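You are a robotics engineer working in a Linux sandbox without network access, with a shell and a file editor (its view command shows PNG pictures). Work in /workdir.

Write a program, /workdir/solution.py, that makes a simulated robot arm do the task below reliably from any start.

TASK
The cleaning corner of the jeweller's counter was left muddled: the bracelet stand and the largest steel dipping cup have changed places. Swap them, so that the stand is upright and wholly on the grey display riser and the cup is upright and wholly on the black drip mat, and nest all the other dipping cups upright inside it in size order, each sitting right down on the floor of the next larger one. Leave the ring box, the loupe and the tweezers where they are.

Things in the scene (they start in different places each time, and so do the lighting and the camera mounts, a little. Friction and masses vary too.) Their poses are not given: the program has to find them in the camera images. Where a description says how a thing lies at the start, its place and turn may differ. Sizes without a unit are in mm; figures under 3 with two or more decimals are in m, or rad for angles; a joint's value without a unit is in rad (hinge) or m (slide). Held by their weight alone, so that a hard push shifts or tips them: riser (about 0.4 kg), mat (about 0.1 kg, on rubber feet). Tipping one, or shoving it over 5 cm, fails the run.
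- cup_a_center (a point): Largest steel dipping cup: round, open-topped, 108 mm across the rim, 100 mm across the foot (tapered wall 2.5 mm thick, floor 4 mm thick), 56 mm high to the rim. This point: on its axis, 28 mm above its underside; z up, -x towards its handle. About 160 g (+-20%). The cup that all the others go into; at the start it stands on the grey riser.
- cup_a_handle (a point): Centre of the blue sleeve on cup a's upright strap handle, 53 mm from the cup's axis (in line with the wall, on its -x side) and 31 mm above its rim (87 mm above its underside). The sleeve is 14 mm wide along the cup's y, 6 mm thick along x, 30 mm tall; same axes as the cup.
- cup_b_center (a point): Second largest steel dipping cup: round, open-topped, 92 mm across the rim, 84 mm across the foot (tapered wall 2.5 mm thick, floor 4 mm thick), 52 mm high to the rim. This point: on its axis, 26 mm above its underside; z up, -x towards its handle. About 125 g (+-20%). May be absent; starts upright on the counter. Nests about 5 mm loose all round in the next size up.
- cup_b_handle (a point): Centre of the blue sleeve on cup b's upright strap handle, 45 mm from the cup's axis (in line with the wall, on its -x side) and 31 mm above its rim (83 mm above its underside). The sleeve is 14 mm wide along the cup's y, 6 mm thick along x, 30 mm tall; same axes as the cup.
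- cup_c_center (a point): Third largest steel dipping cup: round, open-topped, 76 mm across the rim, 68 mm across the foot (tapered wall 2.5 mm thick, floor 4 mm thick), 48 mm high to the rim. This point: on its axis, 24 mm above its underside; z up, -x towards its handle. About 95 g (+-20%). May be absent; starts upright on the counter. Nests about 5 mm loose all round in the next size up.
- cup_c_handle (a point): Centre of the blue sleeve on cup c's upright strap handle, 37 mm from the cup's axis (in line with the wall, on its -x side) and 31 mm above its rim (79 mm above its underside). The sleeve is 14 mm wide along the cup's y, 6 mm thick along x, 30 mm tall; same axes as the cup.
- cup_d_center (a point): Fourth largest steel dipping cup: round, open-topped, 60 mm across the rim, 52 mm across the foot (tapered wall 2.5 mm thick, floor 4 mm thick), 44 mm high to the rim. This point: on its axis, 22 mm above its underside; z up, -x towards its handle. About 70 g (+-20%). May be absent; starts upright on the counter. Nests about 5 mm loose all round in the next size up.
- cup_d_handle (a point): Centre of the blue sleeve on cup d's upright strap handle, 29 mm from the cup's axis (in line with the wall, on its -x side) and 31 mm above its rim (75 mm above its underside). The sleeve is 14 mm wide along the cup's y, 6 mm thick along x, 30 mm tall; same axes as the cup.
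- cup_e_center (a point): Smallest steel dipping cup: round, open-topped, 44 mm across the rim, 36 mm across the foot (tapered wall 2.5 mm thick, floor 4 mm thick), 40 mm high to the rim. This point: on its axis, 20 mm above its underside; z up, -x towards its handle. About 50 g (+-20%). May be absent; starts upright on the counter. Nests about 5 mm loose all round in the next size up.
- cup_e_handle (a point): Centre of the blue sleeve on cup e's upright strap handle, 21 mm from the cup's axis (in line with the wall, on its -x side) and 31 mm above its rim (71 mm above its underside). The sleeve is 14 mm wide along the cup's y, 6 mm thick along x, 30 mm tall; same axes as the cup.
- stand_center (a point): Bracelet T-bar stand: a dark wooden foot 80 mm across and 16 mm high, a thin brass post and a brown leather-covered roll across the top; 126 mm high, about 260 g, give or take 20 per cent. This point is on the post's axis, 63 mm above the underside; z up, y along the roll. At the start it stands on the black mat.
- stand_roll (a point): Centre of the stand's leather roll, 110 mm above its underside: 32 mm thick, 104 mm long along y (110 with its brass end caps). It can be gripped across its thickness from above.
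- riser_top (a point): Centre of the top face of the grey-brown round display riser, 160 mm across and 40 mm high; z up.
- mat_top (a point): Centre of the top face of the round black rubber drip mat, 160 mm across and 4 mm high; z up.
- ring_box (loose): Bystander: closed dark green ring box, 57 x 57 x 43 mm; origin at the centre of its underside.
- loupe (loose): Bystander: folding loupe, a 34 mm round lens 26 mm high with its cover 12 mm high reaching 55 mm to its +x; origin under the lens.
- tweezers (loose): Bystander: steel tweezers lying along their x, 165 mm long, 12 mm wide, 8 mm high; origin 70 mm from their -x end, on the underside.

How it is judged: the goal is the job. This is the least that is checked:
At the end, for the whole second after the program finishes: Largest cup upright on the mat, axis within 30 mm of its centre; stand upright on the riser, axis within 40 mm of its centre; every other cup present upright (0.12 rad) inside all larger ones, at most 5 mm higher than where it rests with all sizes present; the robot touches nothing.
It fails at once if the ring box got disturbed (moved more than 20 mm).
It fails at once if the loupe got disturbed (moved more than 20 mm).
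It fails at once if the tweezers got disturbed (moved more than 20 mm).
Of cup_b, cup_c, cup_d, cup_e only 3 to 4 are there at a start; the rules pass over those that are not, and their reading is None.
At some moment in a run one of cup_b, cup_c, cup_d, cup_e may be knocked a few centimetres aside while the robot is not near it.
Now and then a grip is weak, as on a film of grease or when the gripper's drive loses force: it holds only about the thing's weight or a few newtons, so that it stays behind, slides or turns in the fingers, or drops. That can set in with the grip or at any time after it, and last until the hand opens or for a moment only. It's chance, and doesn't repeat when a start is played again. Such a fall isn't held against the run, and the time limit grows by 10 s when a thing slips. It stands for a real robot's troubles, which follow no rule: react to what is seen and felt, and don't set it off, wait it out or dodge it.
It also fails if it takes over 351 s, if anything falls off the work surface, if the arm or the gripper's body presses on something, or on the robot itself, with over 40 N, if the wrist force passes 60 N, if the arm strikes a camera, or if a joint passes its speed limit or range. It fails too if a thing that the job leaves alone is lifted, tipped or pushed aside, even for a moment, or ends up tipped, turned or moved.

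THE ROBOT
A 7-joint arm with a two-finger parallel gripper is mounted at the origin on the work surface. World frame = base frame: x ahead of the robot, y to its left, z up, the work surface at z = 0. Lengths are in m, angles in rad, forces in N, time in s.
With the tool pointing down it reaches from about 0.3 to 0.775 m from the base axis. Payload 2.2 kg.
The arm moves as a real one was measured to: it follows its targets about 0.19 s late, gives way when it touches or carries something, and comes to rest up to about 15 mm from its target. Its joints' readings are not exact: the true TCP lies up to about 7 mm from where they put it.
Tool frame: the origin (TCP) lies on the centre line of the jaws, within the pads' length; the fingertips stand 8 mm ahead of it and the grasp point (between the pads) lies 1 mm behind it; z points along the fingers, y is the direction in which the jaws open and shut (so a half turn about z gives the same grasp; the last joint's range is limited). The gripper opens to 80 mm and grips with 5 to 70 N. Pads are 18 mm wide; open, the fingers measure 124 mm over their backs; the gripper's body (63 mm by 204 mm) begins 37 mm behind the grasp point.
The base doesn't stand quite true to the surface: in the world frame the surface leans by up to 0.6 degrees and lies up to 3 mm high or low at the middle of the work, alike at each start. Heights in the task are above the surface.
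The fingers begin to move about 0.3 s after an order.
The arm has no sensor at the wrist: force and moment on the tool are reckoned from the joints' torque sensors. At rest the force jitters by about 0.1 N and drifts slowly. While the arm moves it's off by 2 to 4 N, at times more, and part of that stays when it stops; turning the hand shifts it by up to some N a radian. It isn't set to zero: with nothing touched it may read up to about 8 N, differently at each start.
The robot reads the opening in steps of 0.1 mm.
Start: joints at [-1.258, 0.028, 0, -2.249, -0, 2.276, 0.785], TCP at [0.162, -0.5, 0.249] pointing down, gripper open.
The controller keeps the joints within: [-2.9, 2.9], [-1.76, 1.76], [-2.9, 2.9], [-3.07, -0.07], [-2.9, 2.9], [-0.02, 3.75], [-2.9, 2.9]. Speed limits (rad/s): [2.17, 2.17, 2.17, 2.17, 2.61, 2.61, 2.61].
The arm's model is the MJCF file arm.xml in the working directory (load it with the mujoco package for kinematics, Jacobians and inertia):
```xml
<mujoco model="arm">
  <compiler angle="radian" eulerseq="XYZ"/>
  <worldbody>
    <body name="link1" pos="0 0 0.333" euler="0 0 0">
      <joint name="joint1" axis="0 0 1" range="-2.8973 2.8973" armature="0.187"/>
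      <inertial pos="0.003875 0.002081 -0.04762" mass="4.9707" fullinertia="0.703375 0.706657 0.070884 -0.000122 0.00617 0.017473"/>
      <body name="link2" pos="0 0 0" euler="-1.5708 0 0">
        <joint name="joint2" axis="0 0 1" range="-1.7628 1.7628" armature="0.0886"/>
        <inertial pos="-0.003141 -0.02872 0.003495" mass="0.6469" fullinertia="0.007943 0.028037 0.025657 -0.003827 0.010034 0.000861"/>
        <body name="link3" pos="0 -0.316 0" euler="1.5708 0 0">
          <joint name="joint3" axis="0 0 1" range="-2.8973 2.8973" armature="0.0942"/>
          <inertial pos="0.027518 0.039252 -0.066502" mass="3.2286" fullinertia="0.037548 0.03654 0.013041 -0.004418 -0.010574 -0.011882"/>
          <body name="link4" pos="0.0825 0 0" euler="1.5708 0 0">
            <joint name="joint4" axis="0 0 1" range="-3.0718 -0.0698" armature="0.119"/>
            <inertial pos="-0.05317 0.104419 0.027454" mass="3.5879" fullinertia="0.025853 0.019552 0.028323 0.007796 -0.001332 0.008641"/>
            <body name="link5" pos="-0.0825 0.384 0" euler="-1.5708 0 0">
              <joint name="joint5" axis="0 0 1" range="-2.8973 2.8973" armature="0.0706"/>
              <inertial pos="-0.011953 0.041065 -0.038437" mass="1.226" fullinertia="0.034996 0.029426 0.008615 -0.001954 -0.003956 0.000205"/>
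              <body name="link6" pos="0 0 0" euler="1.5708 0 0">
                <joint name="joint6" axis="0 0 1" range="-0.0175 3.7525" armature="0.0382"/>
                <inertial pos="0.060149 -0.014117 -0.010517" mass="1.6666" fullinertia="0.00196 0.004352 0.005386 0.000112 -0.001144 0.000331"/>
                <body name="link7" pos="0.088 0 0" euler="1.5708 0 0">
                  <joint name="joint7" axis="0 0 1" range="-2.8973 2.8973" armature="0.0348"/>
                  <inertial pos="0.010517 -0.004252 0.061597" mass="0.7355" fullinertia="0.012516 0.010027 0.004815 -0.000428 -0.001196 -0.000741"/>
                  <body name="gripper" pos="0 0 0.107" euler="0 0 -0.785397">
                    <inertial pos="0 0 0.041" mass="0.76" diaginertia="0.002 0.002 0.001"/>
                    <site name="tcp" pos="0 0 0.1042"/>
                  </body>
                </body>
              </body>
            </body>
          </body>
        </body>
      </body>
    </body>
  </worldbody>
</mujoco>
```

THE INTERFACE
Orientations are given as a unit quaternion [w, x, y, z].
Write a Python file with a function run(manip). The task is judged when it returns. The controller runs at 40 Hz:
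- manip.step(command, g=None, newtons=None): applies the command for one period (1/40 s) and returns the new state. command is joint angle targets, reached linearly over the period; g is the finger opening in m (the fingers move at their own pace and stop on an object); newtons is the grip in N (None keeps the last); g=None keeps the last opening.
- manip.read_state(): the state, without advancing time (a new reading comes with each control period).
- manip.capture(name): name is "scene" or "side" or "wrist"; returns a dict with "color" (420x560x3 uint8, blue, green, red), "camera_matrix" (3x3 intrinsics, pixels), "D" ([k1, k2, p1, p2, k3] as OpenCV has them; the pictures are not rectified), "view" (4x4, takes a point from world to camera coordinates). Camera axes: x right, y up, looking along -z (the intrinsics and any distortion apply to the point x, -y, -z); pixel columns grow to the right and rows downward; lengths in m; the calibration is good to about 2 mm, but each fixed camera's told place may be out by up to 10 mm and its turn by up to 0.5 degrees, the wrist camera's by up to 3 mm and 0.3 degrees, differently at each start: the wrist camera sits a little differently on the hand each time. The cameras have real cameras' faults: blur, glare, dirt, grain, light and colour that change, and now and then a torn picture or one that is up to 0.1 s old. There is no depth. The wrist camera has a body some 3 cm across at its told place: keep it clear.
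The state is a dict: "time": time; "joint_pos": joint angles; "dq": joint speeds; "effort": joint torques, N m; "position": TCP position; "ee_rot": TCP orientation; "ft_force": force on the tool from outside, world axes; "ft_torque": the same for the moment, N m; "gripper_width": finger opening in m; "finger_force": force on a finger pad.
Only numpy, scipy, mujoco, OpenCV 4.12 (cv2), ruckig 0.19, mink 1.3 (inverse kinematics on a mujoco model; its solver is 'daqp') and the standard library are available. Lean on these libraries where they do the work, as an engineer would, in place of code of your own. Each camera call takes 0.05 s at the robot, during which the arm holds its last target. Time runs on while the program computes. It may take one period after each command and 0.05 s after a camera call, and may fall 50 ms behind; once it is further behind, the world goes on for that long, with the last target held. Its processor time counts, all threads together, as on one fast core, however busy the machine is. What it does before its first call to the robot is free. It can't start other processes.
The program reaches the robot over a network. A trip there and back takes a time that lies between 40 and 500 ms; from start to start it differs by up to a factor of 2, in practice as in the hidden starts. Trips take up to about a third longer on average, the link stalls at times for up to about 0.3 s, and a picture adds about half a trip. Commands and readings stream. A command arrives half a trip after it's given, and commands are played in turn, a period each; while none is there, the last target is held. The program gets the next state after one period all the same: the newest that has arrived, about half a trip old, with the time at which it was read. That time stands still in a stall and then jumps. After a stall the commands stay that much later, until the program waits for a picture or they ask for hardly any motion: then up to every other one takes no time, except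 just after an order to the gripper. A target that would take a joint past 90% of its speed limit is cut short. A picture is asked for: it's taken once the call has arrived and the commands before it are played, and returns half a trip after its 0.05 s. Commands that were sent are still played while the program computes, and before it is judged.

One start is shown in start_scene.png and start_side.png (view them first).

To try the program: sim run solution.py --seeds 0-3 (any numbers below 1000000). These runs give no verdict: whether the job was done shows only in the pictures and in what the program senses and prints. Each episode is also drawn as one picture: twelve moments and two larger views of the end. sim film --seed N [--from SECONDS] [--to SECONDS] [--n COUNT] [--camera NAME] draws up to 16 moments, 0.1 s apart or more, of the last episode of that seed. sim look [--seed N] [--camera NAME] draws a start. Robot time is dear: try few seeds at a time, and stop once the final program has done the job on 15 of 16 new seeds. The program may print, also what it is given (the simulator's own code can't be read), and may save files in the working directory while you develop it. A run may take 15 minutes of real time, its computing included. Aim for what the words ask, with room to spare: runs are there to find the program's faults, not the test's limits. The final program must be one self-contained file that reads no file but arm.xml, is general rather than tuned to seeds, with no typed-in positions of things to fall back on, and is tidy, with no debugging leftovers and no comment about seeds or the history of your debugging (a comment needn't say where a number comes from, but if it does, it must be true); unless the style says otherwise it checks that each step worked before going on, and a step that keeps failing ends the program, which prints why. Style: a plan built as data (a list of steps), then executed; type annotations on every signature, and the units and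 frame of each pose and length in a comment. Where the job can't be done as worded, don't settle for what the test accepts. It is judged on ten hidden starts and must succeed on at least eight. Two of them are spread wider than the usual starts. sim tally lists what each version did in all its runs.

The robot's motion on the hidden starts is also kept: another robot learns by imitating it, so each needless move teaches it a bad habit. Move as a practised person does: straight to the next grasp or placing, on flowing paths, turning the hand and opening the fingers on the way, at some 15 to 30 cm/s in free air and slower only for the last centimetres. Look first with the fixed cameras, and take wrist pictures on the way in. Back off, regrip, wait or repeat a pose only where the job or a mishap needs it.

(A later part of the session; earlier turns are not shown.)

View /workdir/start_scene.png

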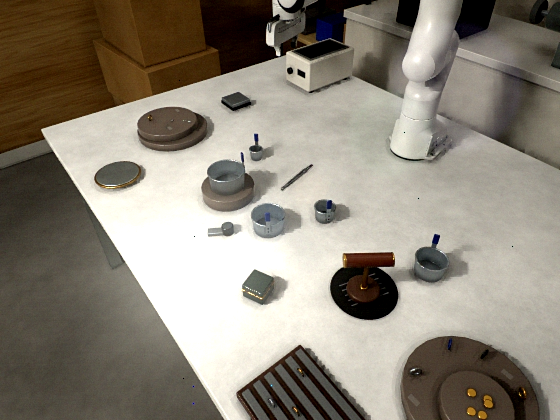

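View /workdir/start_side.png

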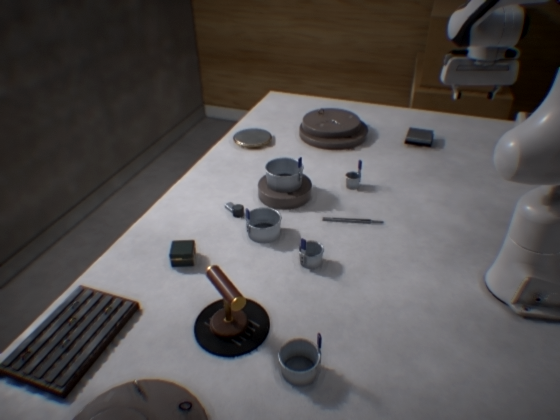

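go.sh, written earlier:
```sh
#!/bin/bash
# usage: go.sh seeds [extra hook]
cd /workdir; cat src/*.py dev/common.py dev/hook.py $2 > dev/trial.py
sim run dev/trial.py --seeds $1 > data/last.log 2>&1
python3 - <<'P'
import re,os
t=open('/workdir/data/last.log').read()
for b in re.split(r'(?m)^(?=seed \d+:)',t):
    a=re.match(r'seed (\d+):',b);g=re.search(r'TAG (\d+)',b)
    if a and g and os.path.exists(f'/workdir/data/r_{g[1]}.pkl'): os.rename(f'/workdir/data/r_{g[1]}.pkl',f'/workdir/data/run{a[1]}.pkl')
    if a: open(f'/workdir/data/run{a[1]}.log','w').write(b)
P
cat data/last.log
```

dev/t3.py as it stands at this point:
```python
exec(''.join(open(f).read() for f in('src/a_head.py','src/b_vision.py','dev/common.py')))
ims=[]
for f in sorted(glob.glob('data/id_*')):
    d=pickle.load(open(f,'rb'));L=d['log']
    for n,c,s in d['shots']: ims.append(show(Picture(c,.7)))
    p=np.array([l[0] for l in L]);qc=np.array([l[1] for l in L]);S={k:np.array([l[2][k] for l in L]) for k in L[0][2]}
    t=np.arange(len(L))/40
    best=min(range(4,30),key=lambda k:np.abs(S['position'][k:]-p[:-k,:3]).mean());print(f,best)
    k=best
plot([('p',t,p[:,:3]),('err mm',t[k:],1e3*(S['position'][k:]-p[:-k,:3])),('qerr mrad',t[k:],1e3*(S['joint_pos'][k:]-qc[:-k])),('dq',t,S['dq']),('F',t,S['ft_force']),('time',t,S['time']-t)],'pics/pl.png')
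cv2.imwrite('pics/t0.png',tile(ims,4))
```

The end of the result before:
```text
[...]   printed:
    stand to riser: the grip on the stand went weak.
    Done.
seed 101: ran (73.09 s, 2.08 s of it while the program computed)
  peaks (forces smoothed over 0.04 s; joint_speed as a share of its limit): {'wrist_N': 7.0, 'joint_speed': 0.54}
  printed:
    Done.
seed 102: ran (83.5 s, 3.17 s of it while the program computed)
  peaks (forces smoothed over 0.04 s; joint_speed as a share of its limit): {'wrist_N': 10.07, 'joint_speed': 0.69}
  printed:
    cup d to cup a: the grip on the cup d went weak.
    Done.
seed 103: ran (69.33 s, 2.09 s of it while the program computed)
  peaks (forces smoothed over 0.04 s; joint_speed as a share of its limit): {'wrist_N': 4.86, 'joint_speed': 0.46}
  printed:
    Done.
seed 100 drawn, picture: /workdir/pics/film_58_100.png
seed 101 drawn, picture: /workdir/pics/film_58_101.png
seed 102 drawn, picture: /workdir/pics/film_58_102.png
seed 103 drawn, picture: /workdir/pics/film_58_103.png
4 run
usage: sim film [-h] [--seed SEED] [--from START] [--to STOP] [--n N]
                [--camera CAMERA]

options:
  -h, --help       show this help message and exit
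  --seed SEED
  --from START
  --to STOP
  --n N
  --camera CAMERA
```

```bash
cd /workdir; sim film --seed 100 --from 69 --to 72 --n 4 --camera wrist; sim film --seed 100 --from 86.5 --n 1 --camera scene; python3 -c "
import cv2,glob,os
for f in sorted(glob.glob('pics/*100*'),key=os.path.getmtime): print(f,cv2.imread(f).shape)"
```

View /workdir/pics/film_58_100.png

```text
picture: /workdir/pics/part_1_100.png
picture: /workdir/pics/part_2_100.png
pics/film_58_100.png (1125, 1200, 3)
pics/part_1_100.png (900, 1200, 3)
pics/part_2_100.png (450, 1200, 3)
```

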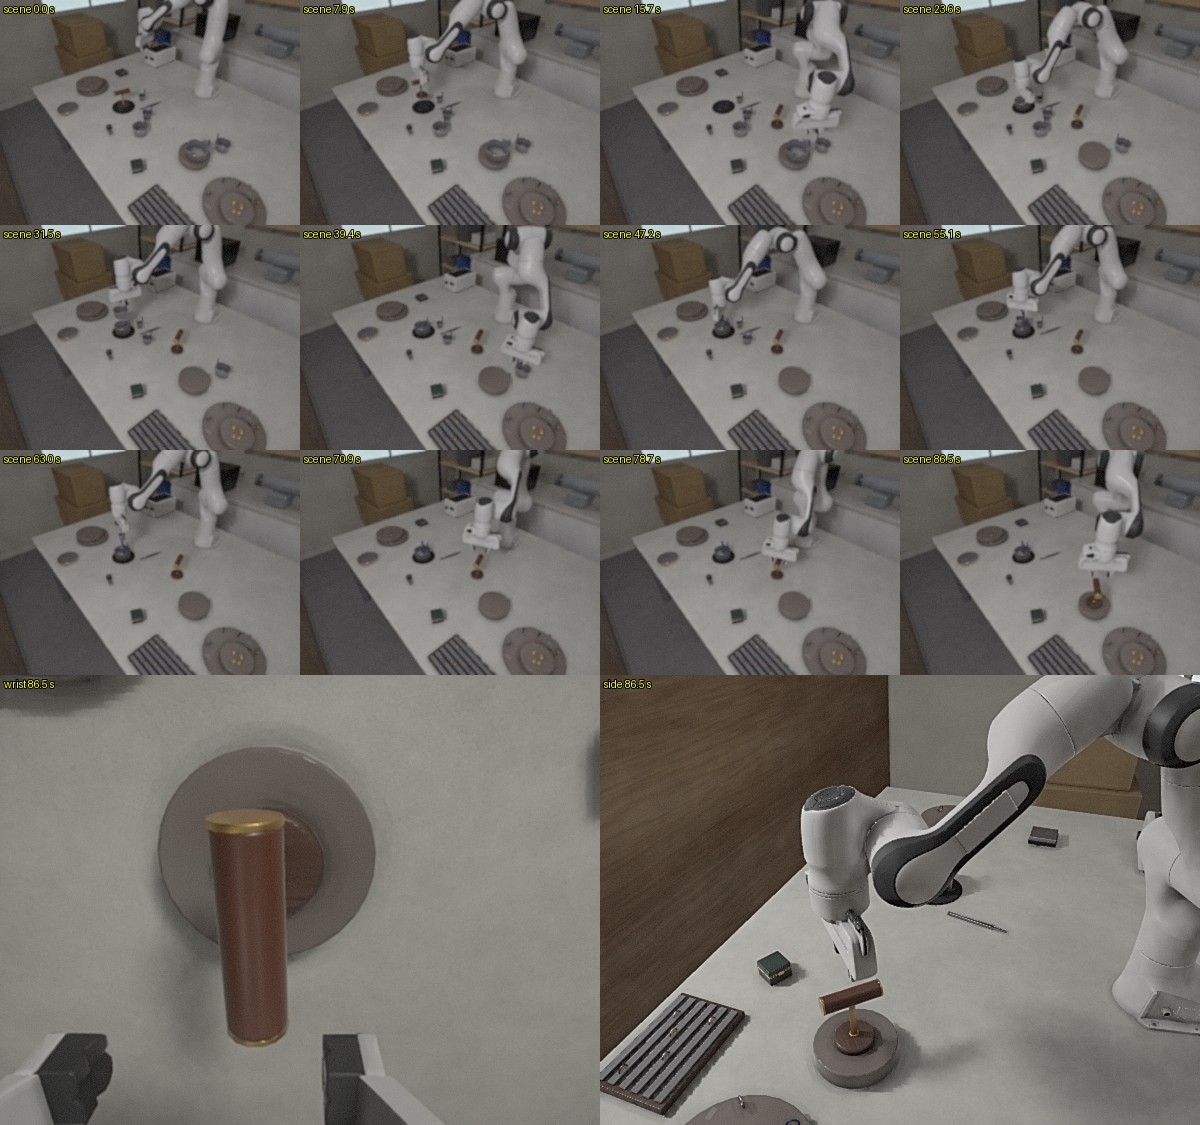

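```bash
cd /workdir; cat > dev/check.py <<'P'
import sys,re,subprocess,cv2,numpy as np,glob,os
def film(sd,a,b,n,cam):
    o=subprocess.run(f'sim film --seed {sd} --from {a} '+(f'--to {b} ' if b else '')+f'--n {n} --camera {cam}',shell=True,capture_output=True,text=True).stdout
    f=o.split()[-1];im=cv2.imread(f);os.remove(f);return im
rows=[]
for arg in sys.argv[1:]:
    sd,T=arg.split(':');T=float(T);a,b=T-23,T-8
    im=film(sd,a,b,16,'wrist');h,w=im.shape[0]//4,im.shape[1]//4
    fr=[im[i//4*h:(i//4+1)*h,i%4*w:(i%4+1)*w].astype(int) for i in range(16)]
    blue=[((f[...,0]>1.25*f[...,1]+6)&(f[...,0]>1.1*f[...,2])).sum() for f in fr]
    dark=[(f[:int(h*.7),w//4:3*w//4].max(2)<45).mean() for f in fr]
    ok=[i for i in range(16) if blue[i]>60 and dark[i]>.08] or [int(np.argmax(blue))]
    t=a+ok[-1]*(b-a)/15
    nest=film(sd,t-.3,None,1,'wrist')[:,:600];end=film(sd,T,None,1,'scene')[:,:600]
    st=cv2.imread(sorted(glob.glob(f'pics/film_*_{sd}.png'),key=os.path.getmtime)[-1])[675:,:600]
    row=np.hstack([nest,end,st]);cv2.putText(row,sd,(5,45),0,1,(0,0,255),2);rows.append(row)
cv2.imwrite('pics/t0.png',np.vstack(rows))
P
python3 dev/check.py 100:86.5 101:73 102:83.5 103:69.3
```

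View /workdir/pics/t0.png

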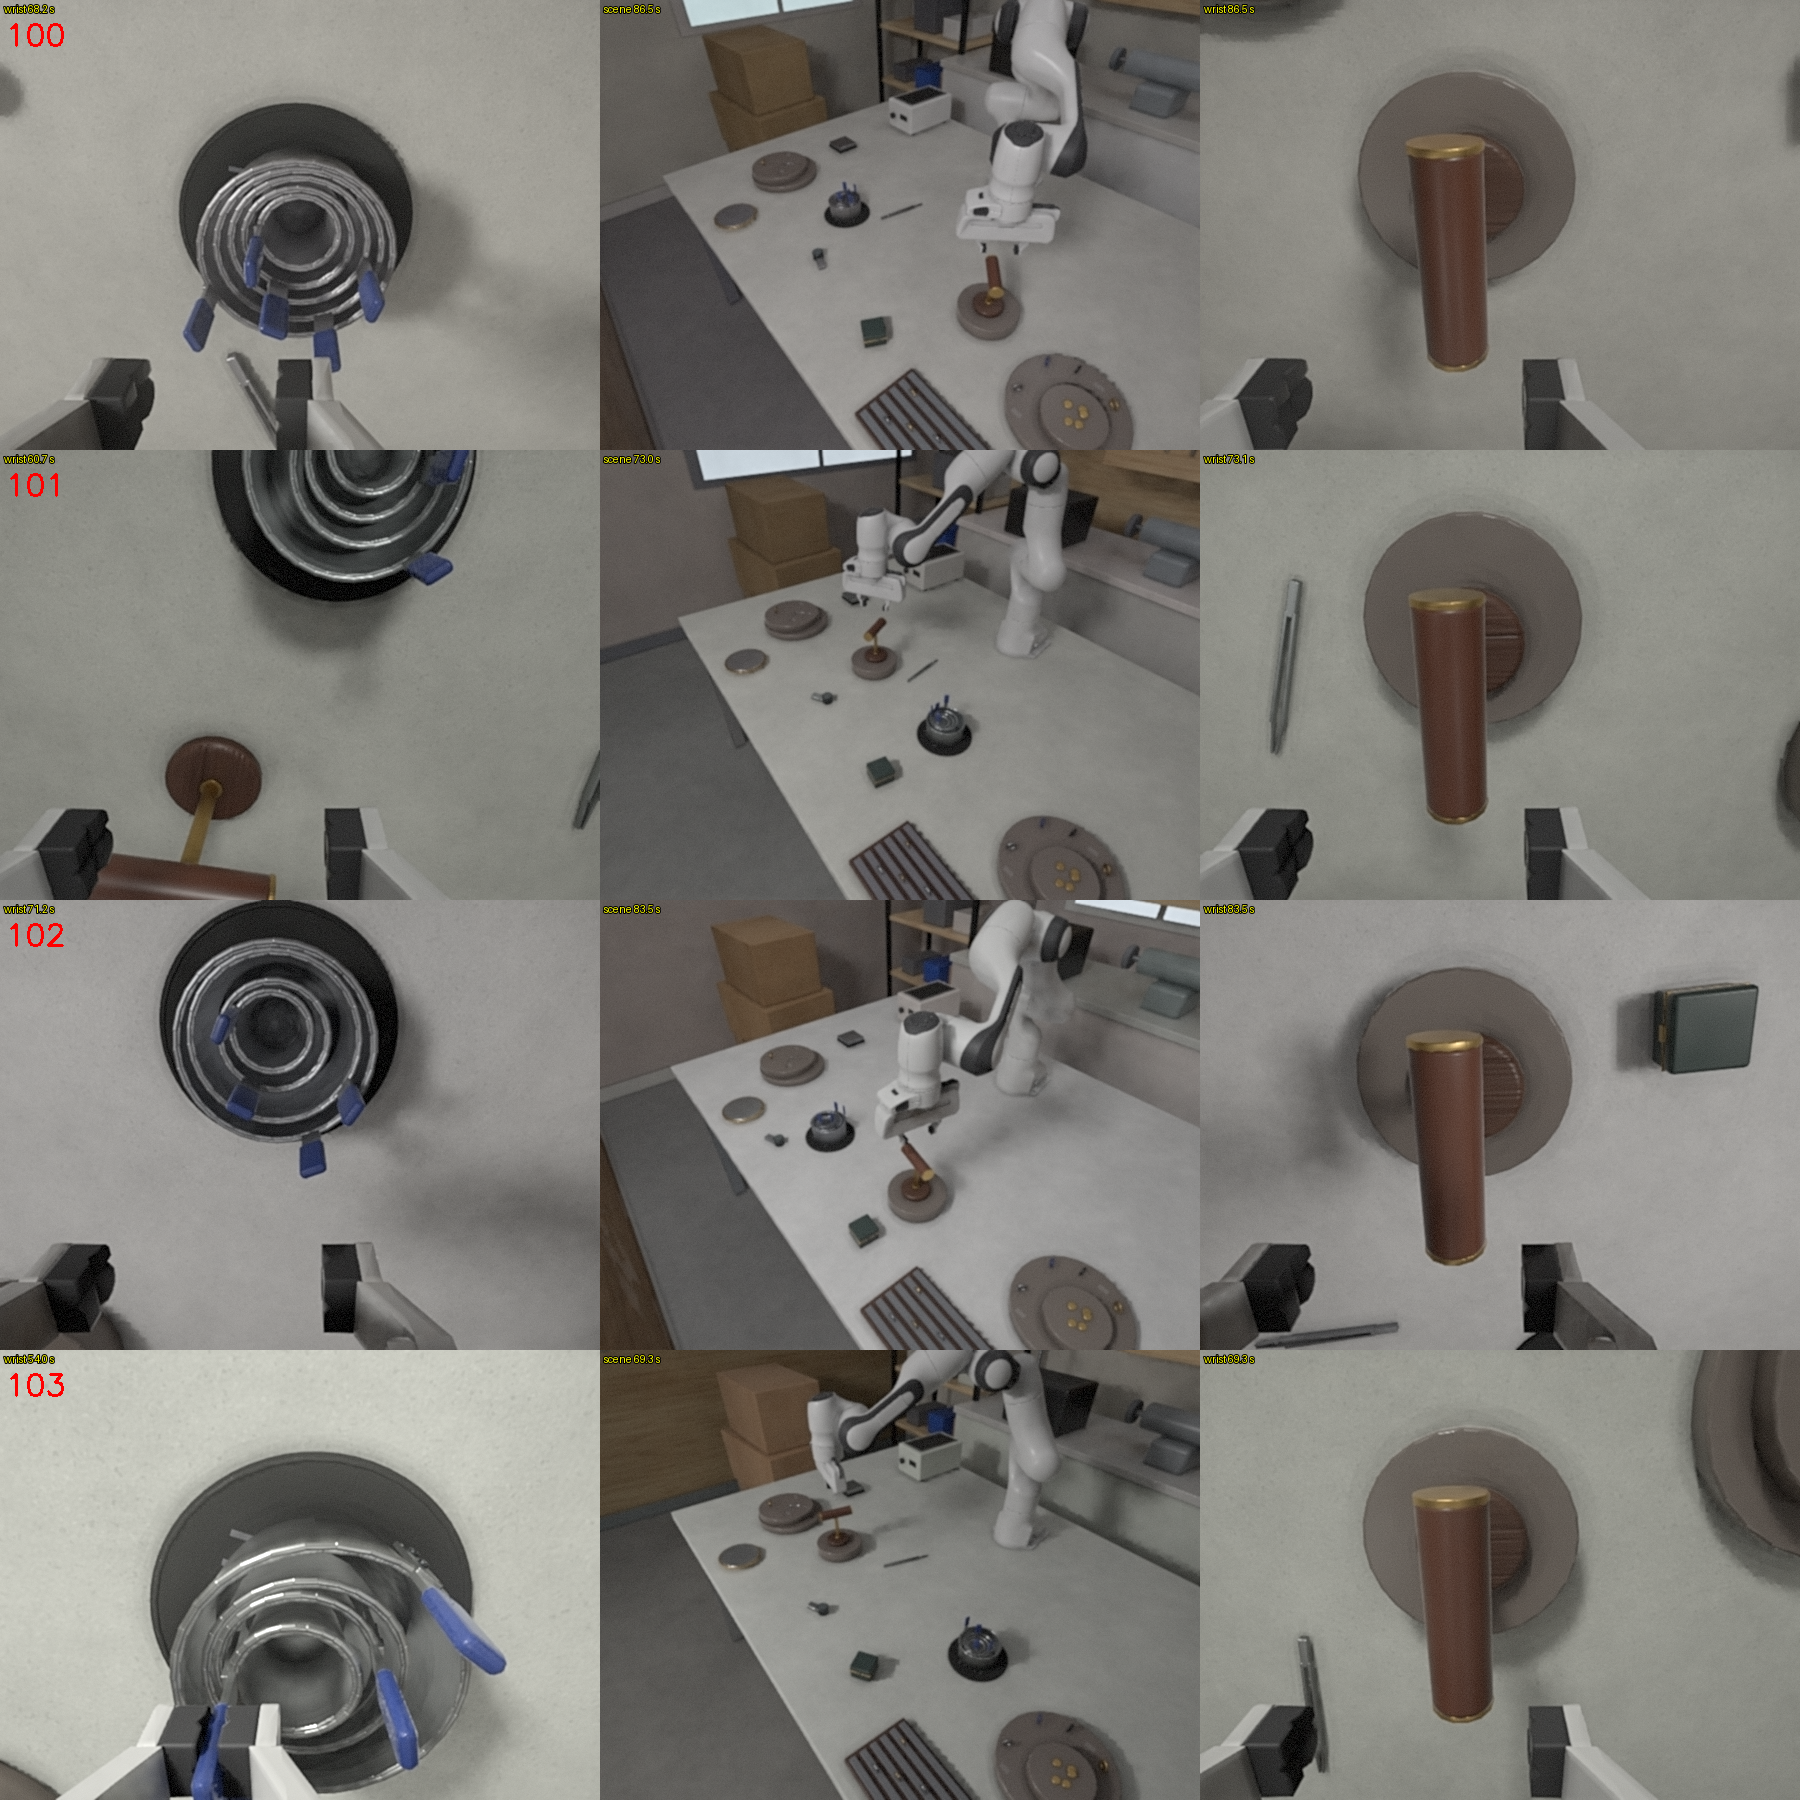

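```bash
cd /workdir; sim run solution.py --seeds 104-107 | tee /tmp/o | grep -v drawn; python3 dev/check.py $(sed -n 's/^seed \([0-9]*\): ran (\([0-9.]*\) s.*/\1:\2/p' /tmp/o)
```

View /workdir/pics/t0.png

```text
seed 104: ran (80.51 s, 2.74 s of it while the program computed)
  peaks (forces smoothed over 0.04 s; joint_speed as a share of its limit): {'wrist_N': 6.8, 'joint_speed': 0.57}
  printed:
    Done.
seed 105: ran (72.04 s, 1.48 s of it while the program computed)
  peaks (forces smoothed over 0.04 s; joint_speed as a share of its limit): {'wrist_N': 7.15, 'joint_speed': 0.37}
  printed:
    cup a to mat: the grip on the cup a went weak.
    Done.
seed 106: ran (80.78 s, 1.73 s of it while the program computed)
  peaks (forces smoothed over 0.04 s; joint_speed as a share of its limit): {'wrist_N': 4.59, 'joint_speed': 0.46}
  printed:
    Done.
seed 107: ran (90.63 s, 2.17 s of it while the program computed)
  peaks (forces smoothed over 0.04 s; joint_speed as a share of its limit): {'wrist_N': 7.35, 'joint_speed': 0.52}
  printed:
    cup a to mat: the grip on the cup a went weak.
    cup d to cup a: the grip on the cup d went weak.
    cup d to cup a: the grip on the cup d went weak.
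    Done.
4 run
```

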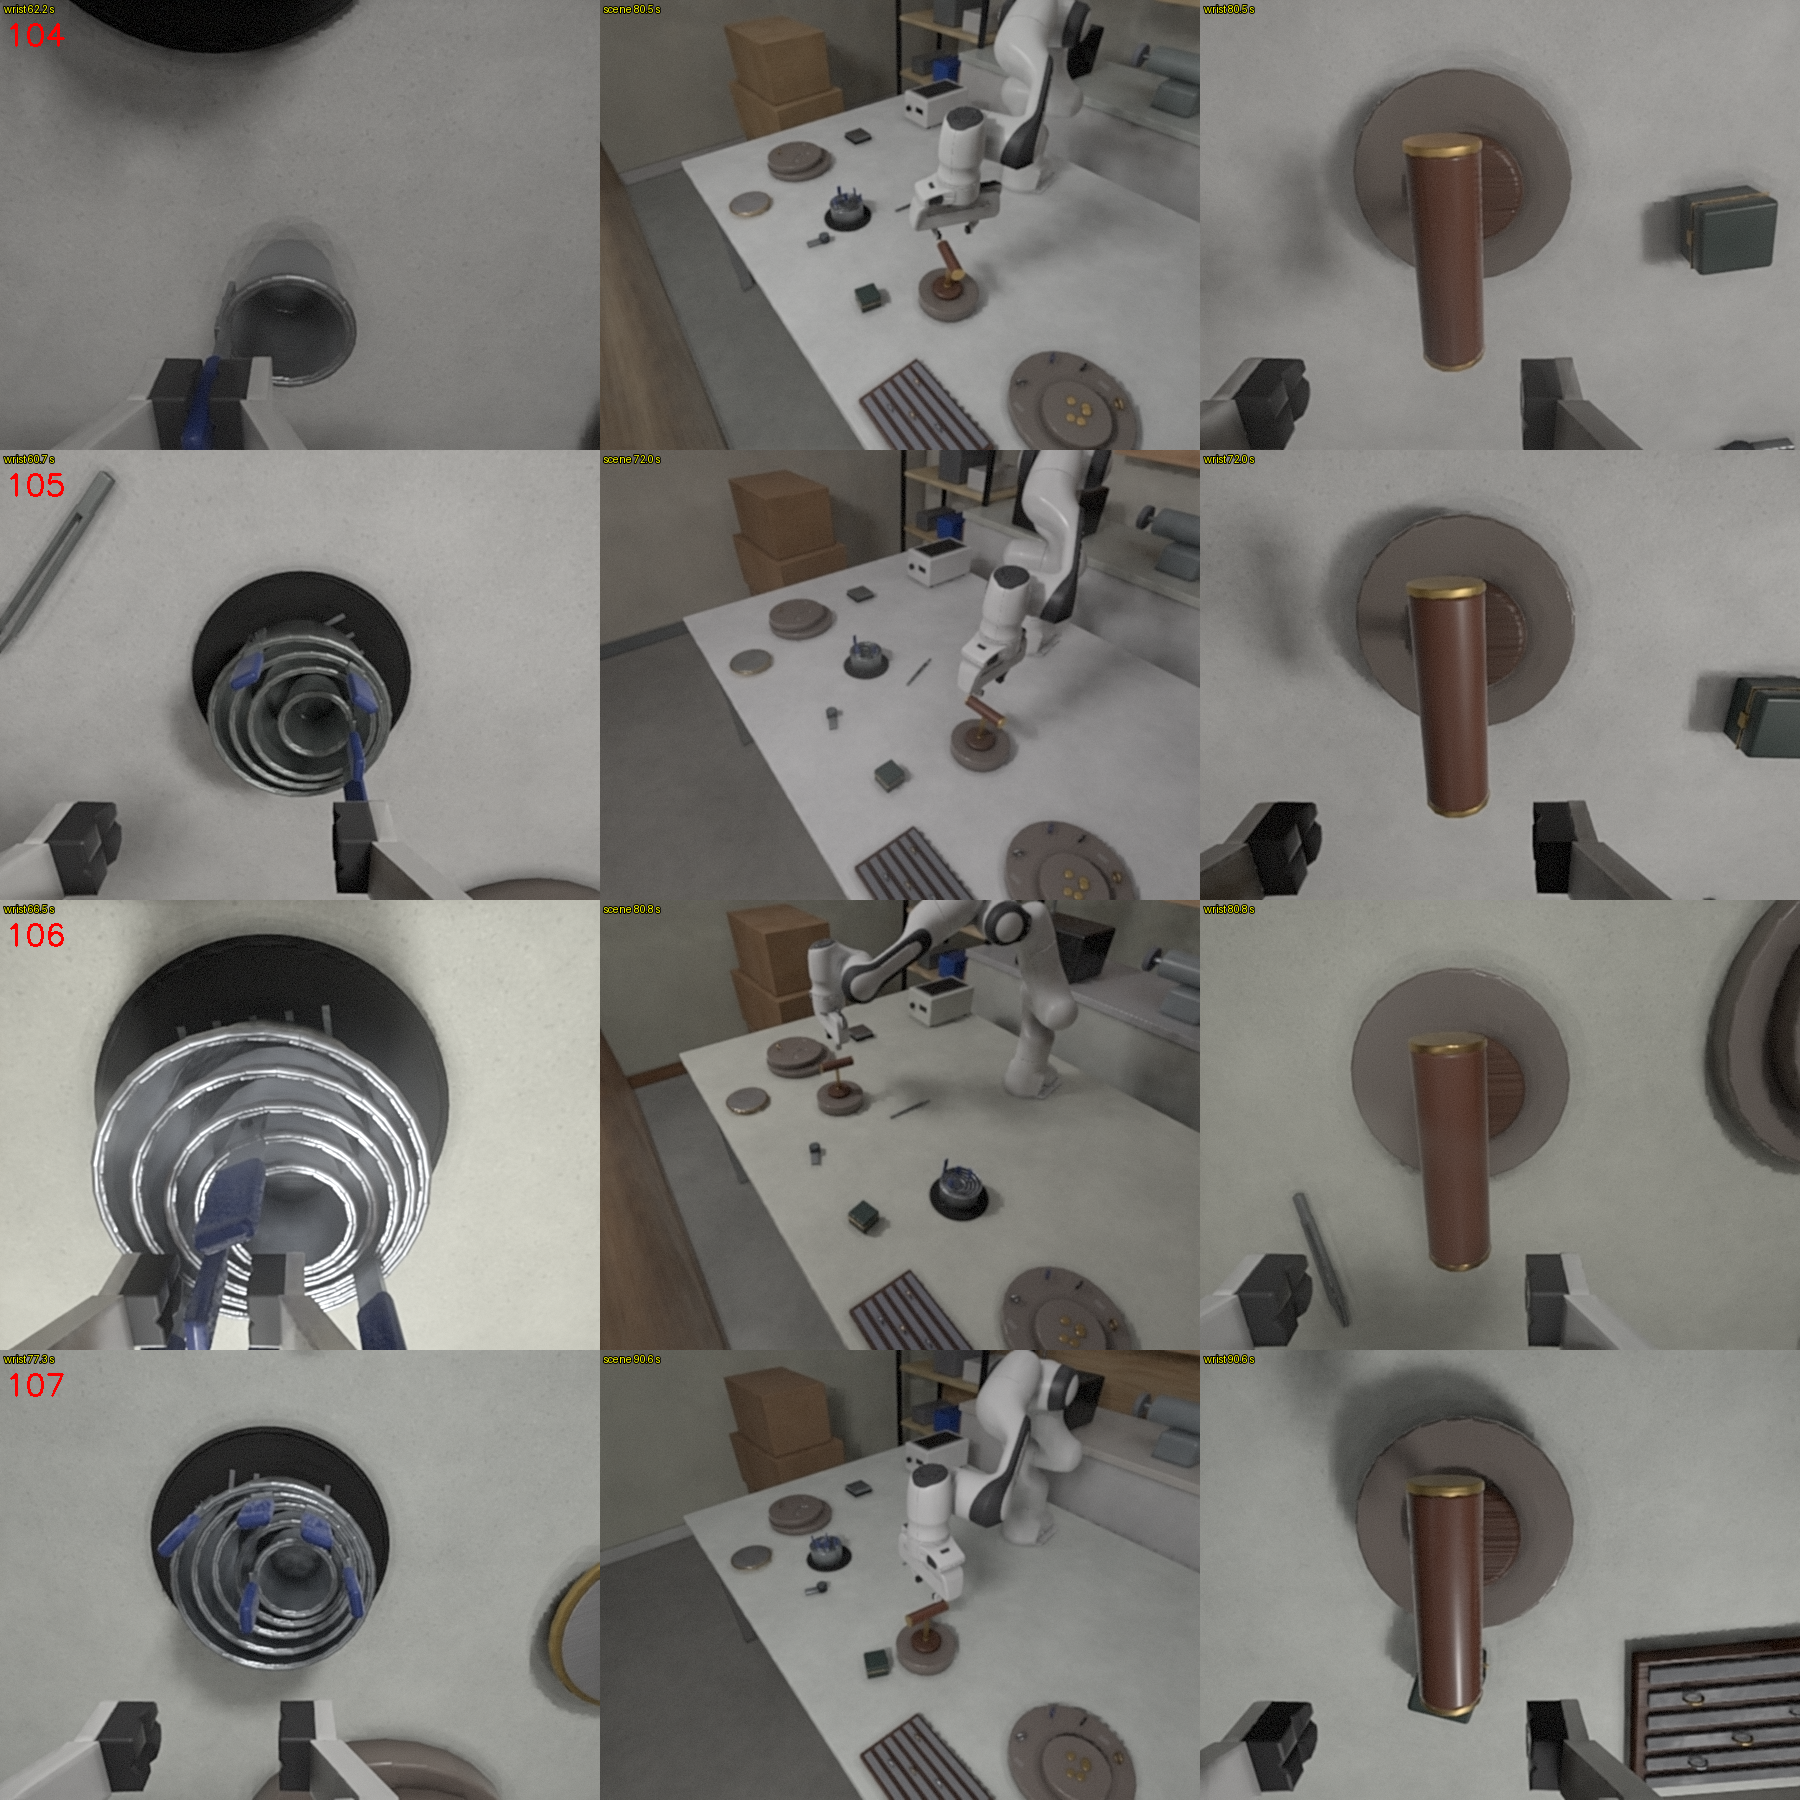

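```bash
cd /workdir; sed -i 's/dark=.*/dark=[(f[:int(h*.7),w\/\/4:3*w\/\/4].max(2)<70).mean() for f in fr]/' dev/check.py; sim film --seed 104 --from 68 --to 70.5 --n 4 --camera wrist; cp $(ls -t pics/part_*_104.png | head -1) pics/t1.png; sim run solution.py --seeds 108-111 | tee /tmp/o | grep -v drawn; python3 dev/check.py $(sed -n 's/^seed \([0-9]*\): ran (\([0-9.]*\) s.*/\1:\2/p' /tmp/o)
```

View /workdir/pics/t0.png

View /workdir/pics/t1.png

```text
picture: /workdir/pics/part_3_104.png
seed 108: ran (68.34 s, 1.75 s of it while the program computed)
  peaks (forces smoothed over 0.04 s; joint_speed as a share of its limit): {'wrist_N': 10.1, 'joint_speed': 0.58}
  printed:
    Done.
seed 109: ran (85.79 s, 1.81 s of it while the program computed)
  peaks (forces smoothed over 0.04 s; joint_speed as a share of its limit): {'wrist_N': 4.28, 'joint_speed': 0.57}
  printed:
    Done.
seed 110: ran (74.85 s, 2.51 s of it while the program computed)
  peaks (forces smoothed over 0.04 s; joint_speed as a share of its limit): {'wrist_N': 20.5, 'joint_speed': 0.48}
  printed:
    cup e to cup a: the hand met something on its way down.
    cup e to cup a: the hand met something on its way down.
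    cup e to cup a: the hand met something on its way down.
    cup e to cup a: the hand met something on its way down.
    cup e to cup a: the hand met something on its way down.
    cup e to cup a: the hand met something on its way down.
    Stopped: 'cup e to cup a' failed 6 times.
seed 111: ran (71.09 s, 1.88 s of it while the program computed)
  peaks (forces smoothed over 0.04 s; joint_speed as a share of its limit): {'wrist_N': 6.1, 'joint_speed': 0.5}
  printed:
    Done.
4 run
```

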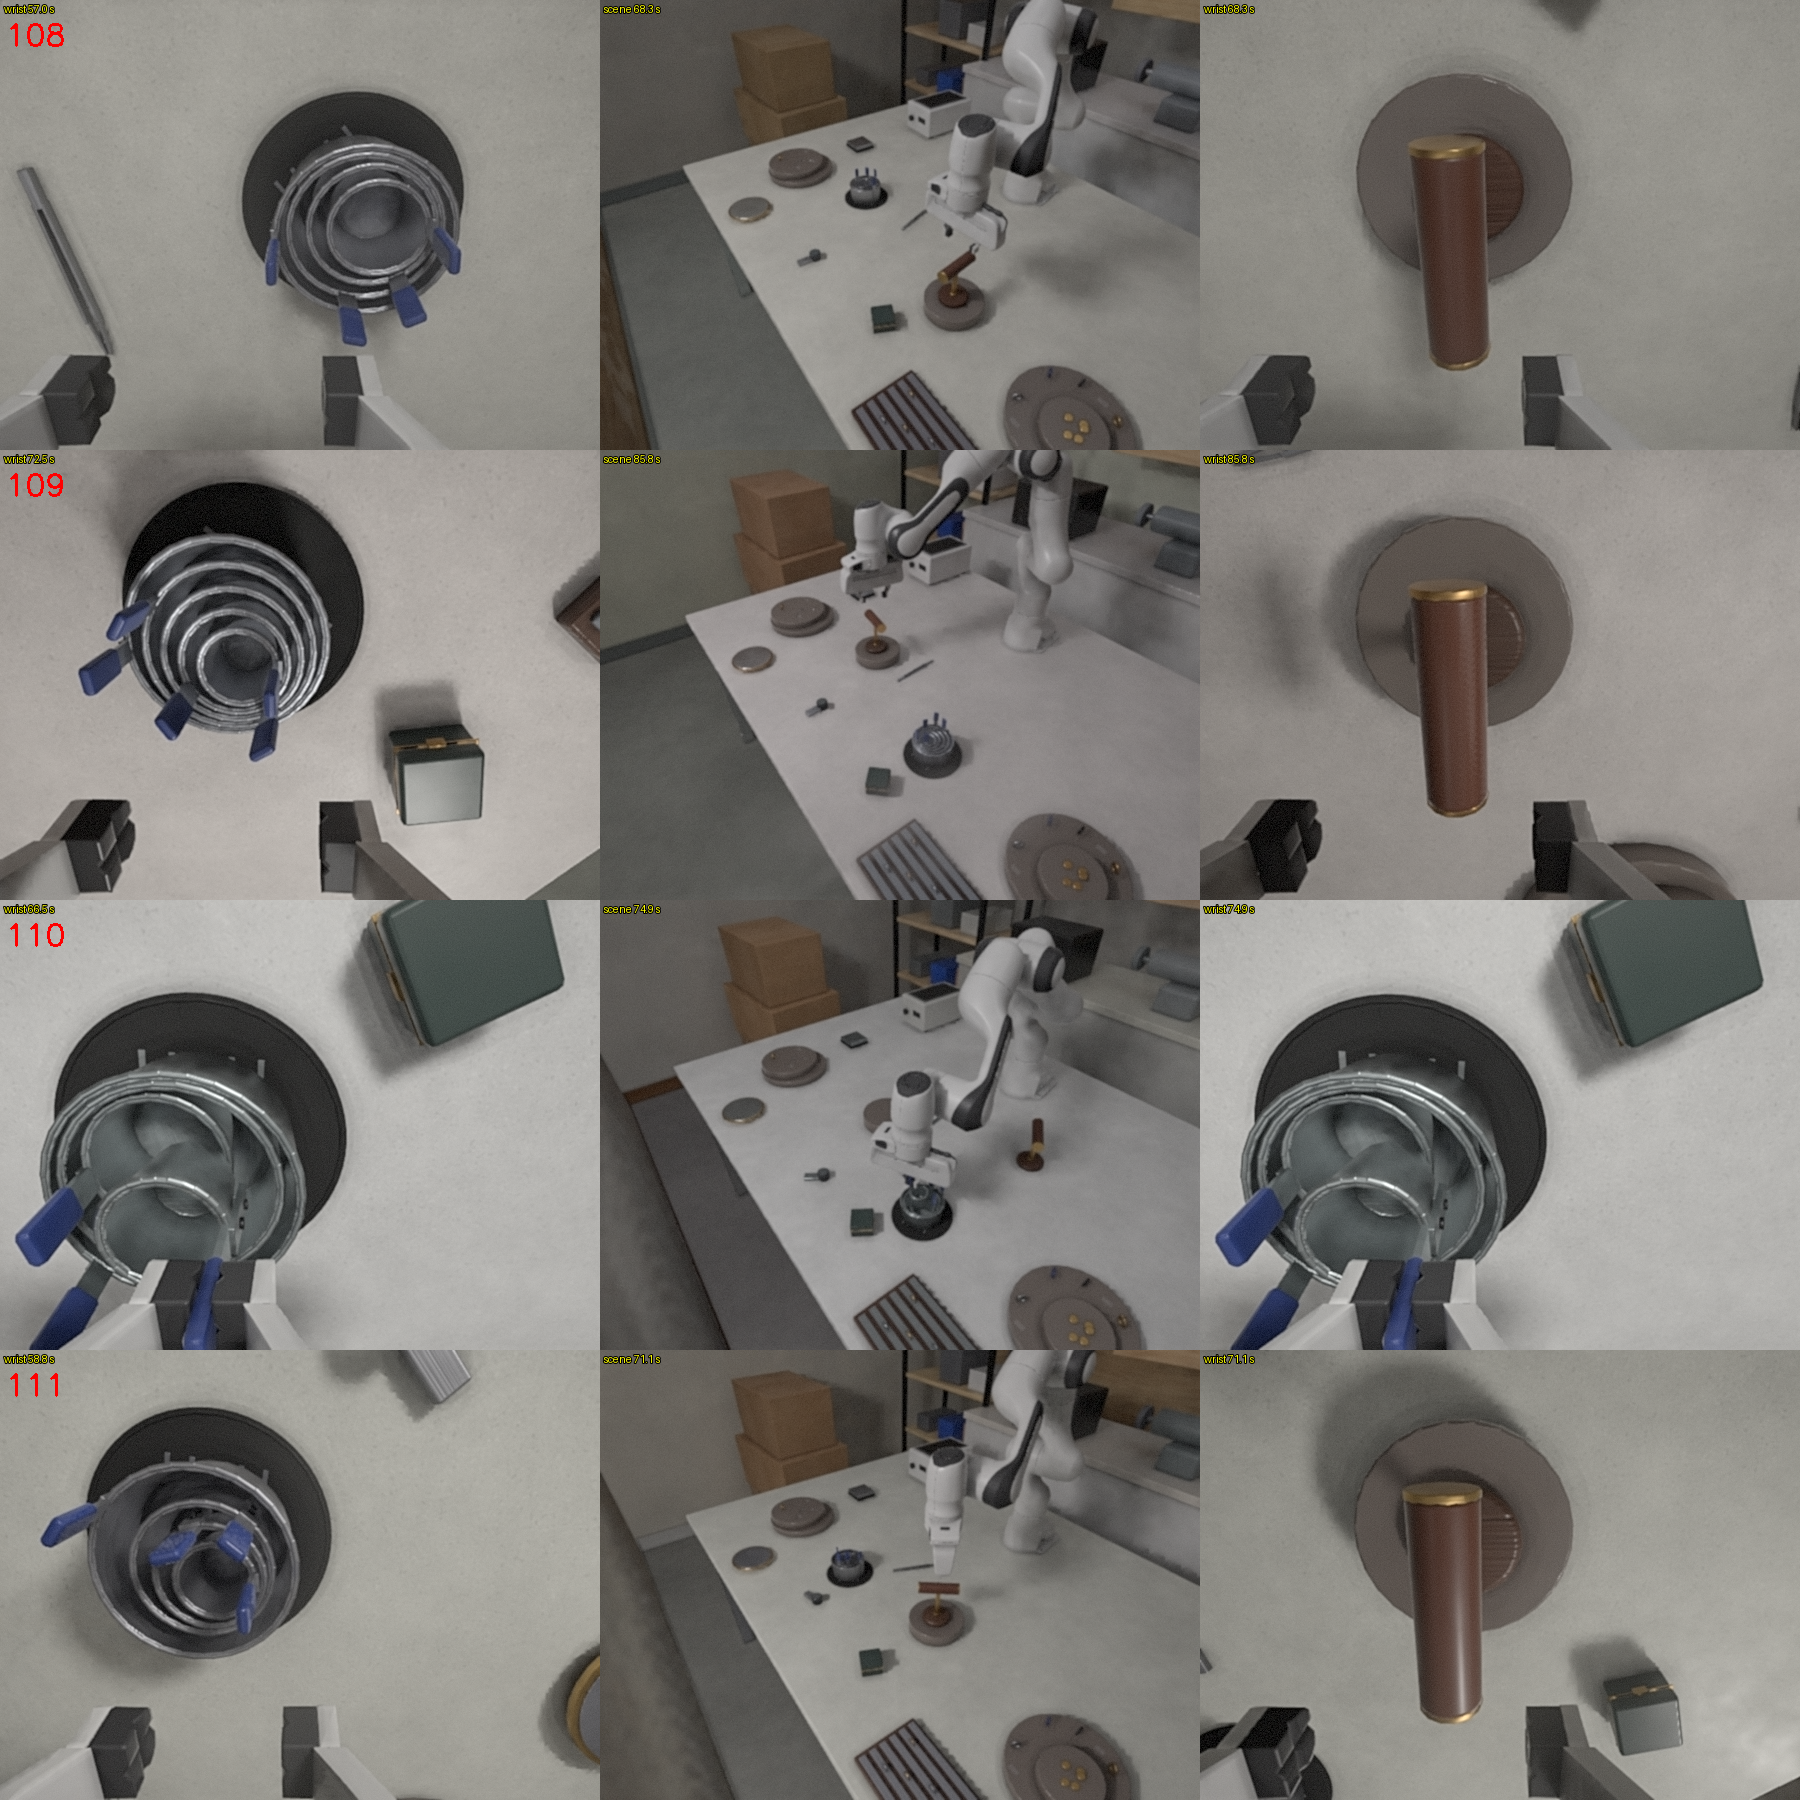

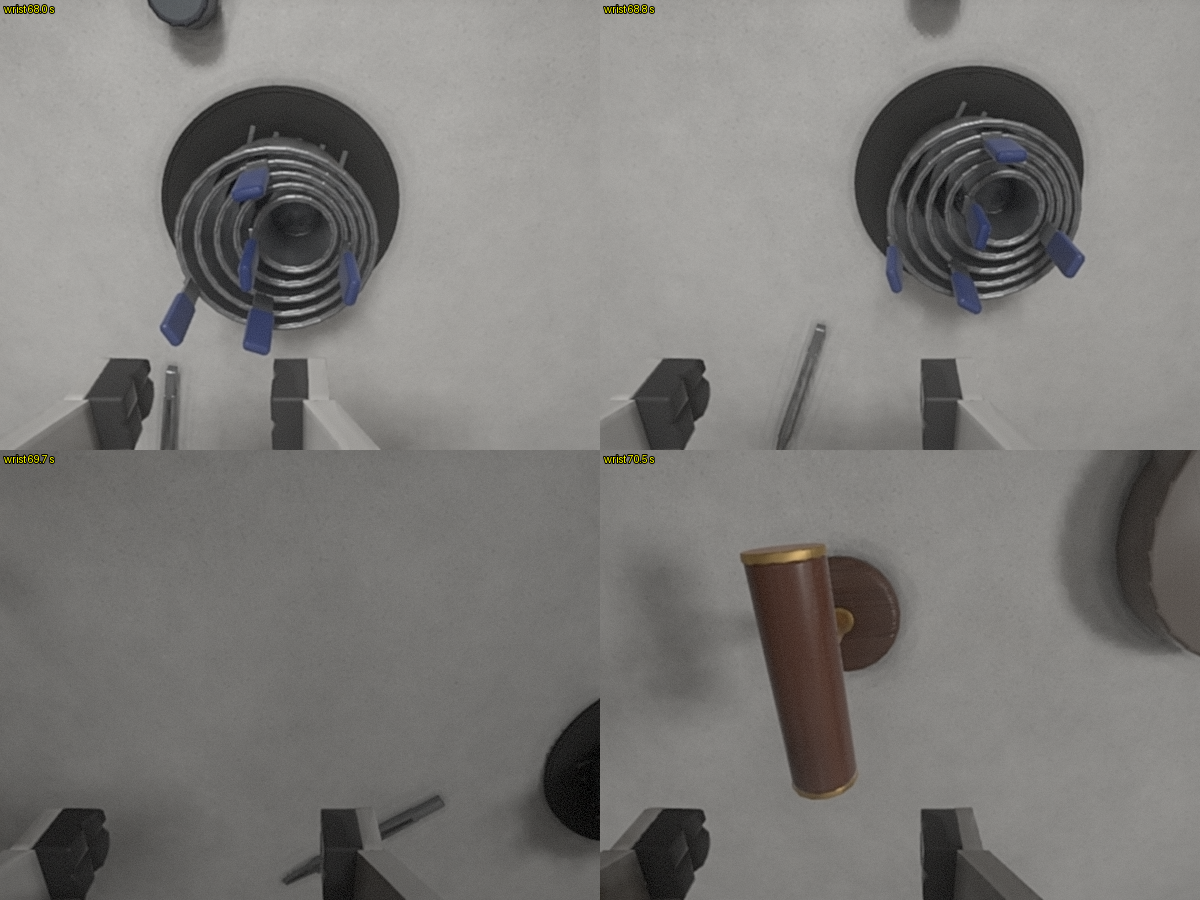

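```bash
cd /workdir; sim film --seed 110 --from 41 --to 56 --n 16 --camera wrist; cp $(ls -t pics/part_*_110.png | head -1) pics/t1.png; dev/go.sh 110 >/dev/null; cat data/run110.log | head -60
```

View /workdir/pics/t1.png

```text
picture: /workdir/pics/part_4_110.png
seed 110: ran (75.32 s, 2.57 s of it while the program computed)
  peaks (forces smoothed over 0.04 s; joint_speed as a share of its limit): {'wrist_N': 20.01, 'joint_speed': 0.48}
  printed:
    1.7 survey [('cup d', 0.9), ('cup b', 0.82), ('cup e', 0.77), ('cup c', 0.29)]
    6.3 #3 support mat m0.76 d(1.0,-9.3,-8.2) r(0.000,0.000,0.000) z8.2
    6.4 #3 pick stand m0.52 d(2.7,-5.9,0.7) r(0.000,-0.000,0.011) z11.4
    11.8 #4 held stand m0.59 d(1.6,-2.1,-4.8) r(0.015,0.019,-0.000) z87.7
    13.5 set [ 0.0012 -0.0004  0.0029] 0.0036
    16.9 #5 support riser m0.51 d(2.4,0.3,6.4) r(0.000,0.000,0.000) z1.8
    17.0 #5 pick cup a m0.51 d(2.5,-1.7,-0.3) r(-0.000,-0.000,0.007) z45.2
    22.1 #6 held cup a m0.48 d(0.9,-1.5,-0.5) r(0.006,0.012,-0.000) z120.3
    24.0 set [0.0004 0.0005 0.0034] 0.0006
    26.5 #7 pick cup b m0.48 d(2.7,6.2,-6.0) r(0.000,-0.000,0.037) z11.0
    31.1 #8 held cup b m0.44 d(-0.7,-1.6,1.5) r(0.013,-0.003,-0.000) z137.7
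    31.1 #8 nest cup a m0.54 d(-2.6,0.6,0.0) r(0.000,0.000,0.000) z13.9
    33.3 set [ 0.0015 -0.      0.0008] 0.0023
    36.2 #9 pick cup d m0.49 d(7.3,1.0,-2.2) r(0.000,0.000,-0.023) z7.2
    40.8 #10 held cup d m0.48 d(0.7,-1.3,-0.8) r(0.013,0.009,0.000) z141.4
    40.9 #10 nest cup a m0.59 d(1.6,0.5,0.0) r(0.000,0.000,0.000) z13.9
    40.9 #10 nest cup b m0.52 d(1.7,1.5,0.0) r(0.000,0.000,0.000) z18.3
    43.1 set [ 0.0008 -0.0002  0.0015] 0.0017
    47.2 #11 pick cup e m0.43 d(3.8,-6.0,2.7) r(-0.000,-0.000,0.127) z2.2
    53.1 #12 held cup e m0.31 d(2.8,-0.8,-1.4) r(0.001,0.006,-0.000) z142.7
    53.2 #12 nest cup a m0.56 d(0.7,0.4,0.0) r(0.000,0.000,0.000) z13.9
    53.2 #12 nest cup b m0.53 d(1.8,-3.3,0.0) r(0.000,0.000,0.000) z18.3
    53.2 #12 nest cup d m0.09 d(-0.2,-4.4,-0.0) r(0.000,0.000,0.000) z23.1
    cup e to cup a: the hand met something on its way down.
    55.0 fail
    56.7 #13 held cup e m0.26 d(0.4,0.2,-0.5) r(-0.002,-0.002,-0.000) z148.5
    56.8 #13 nest cup a m0.58 d(0.0,0.0,0.0) r(0.000,0.000,0.000) z13.9
    56.8 #13 nest cup b m0.55 d(-0.4,0.7,0.0) r(0.000,0.000,0.000) z18.3
    56.8 #13 nest cup d m0.07 d(1.7,0.1,-0.0) r(0.000,0.000,0.000) z23.1
    cup e to cup a: the hand met something on its way down.
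    58.6 fail
    60.4 #14 held cup e m0.29 d(-0.3,-0.4,0.3) r(0.006,0.004,-0.000) z147.7
    60.5 #14 nest cup a m0.58 d(0.0,0.0,0.0) r(0.000,0.000,0.000) z13.9
    60.5 #14 nest cup b m0.53 d(0.0,0.0,0.0) r(0.000,0.000,0.000) z18.3
    60.5 #14 nest cup d m0.08 d(0.2,2.7,0.0) r(0.000,0.000,0.000) z23.1
    cup e to cup a: the hand met something on its way down.
    62.4 fail
    64.1 #15 held cup e m0.28 d(-0.2,-0.2,0.4) r(0.002,-0.002,-0.000) z147.4
    64.1 #15 nest cup a m0.58 d(0.0,0.0,0.0) r(0.000,0.000,0.000) z13.9
    64.1 #15 nest cup b m0.53 d(0.0,0.0,0.0) r(0.000,0.000,0.000) z18.3
    64.1 #15 nest cup d m0.11 d(4.7,0.8,-0.0) r(0.000,0.000,0.000) z23.1
    cup e to cup a: the hand met something on its way down.
    66.0 fail
    67.7 #16 held cup e m0.26 d(0.4,0.3,-0.4) r(-0.005,0.006,0.000) z148.8
    67.8 #16 nest cup a m0.59 d(0.0,0.0,0.0) r(0.000,0.000,0.000) z13.9
    67.8 #16 nest cup b m0.54 d(0.0,0.0,0.0) r(0.000,0.000,0.000) z18.3
    67.8 #16 nest cup d m0.07 d(2.0,-0.6,-0.0) r(0.000,0.000,0.000) z23.1
    cup e to cup a: the hand met something on its way down.
    69.6 fail
    71.3 #17 held cup e m0.29 d(-0.0,-0.0,0.1) r(0.001,0.001,0.000) z147.6
    71.4 #17 nest cup a m0.58 d(0.0,0.0,0.0) r(0.000,0.000,0.000) z13.9
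    71.4 #17 nest cup b m0.53 d(0.0,0.0,0.0) r(0.000,0.000,0.000) z18.3
    71.4 #17 nest cup d m0.08 d(-1.7,-0.1,0.0) r(0.000,0.000,0.000) z23.1
    cup e to cup a: the hand met something on its way down.
    73.2 fail
    Stopped: 'cup e to cup a' failed 6 times.
    TAG 4379267
```

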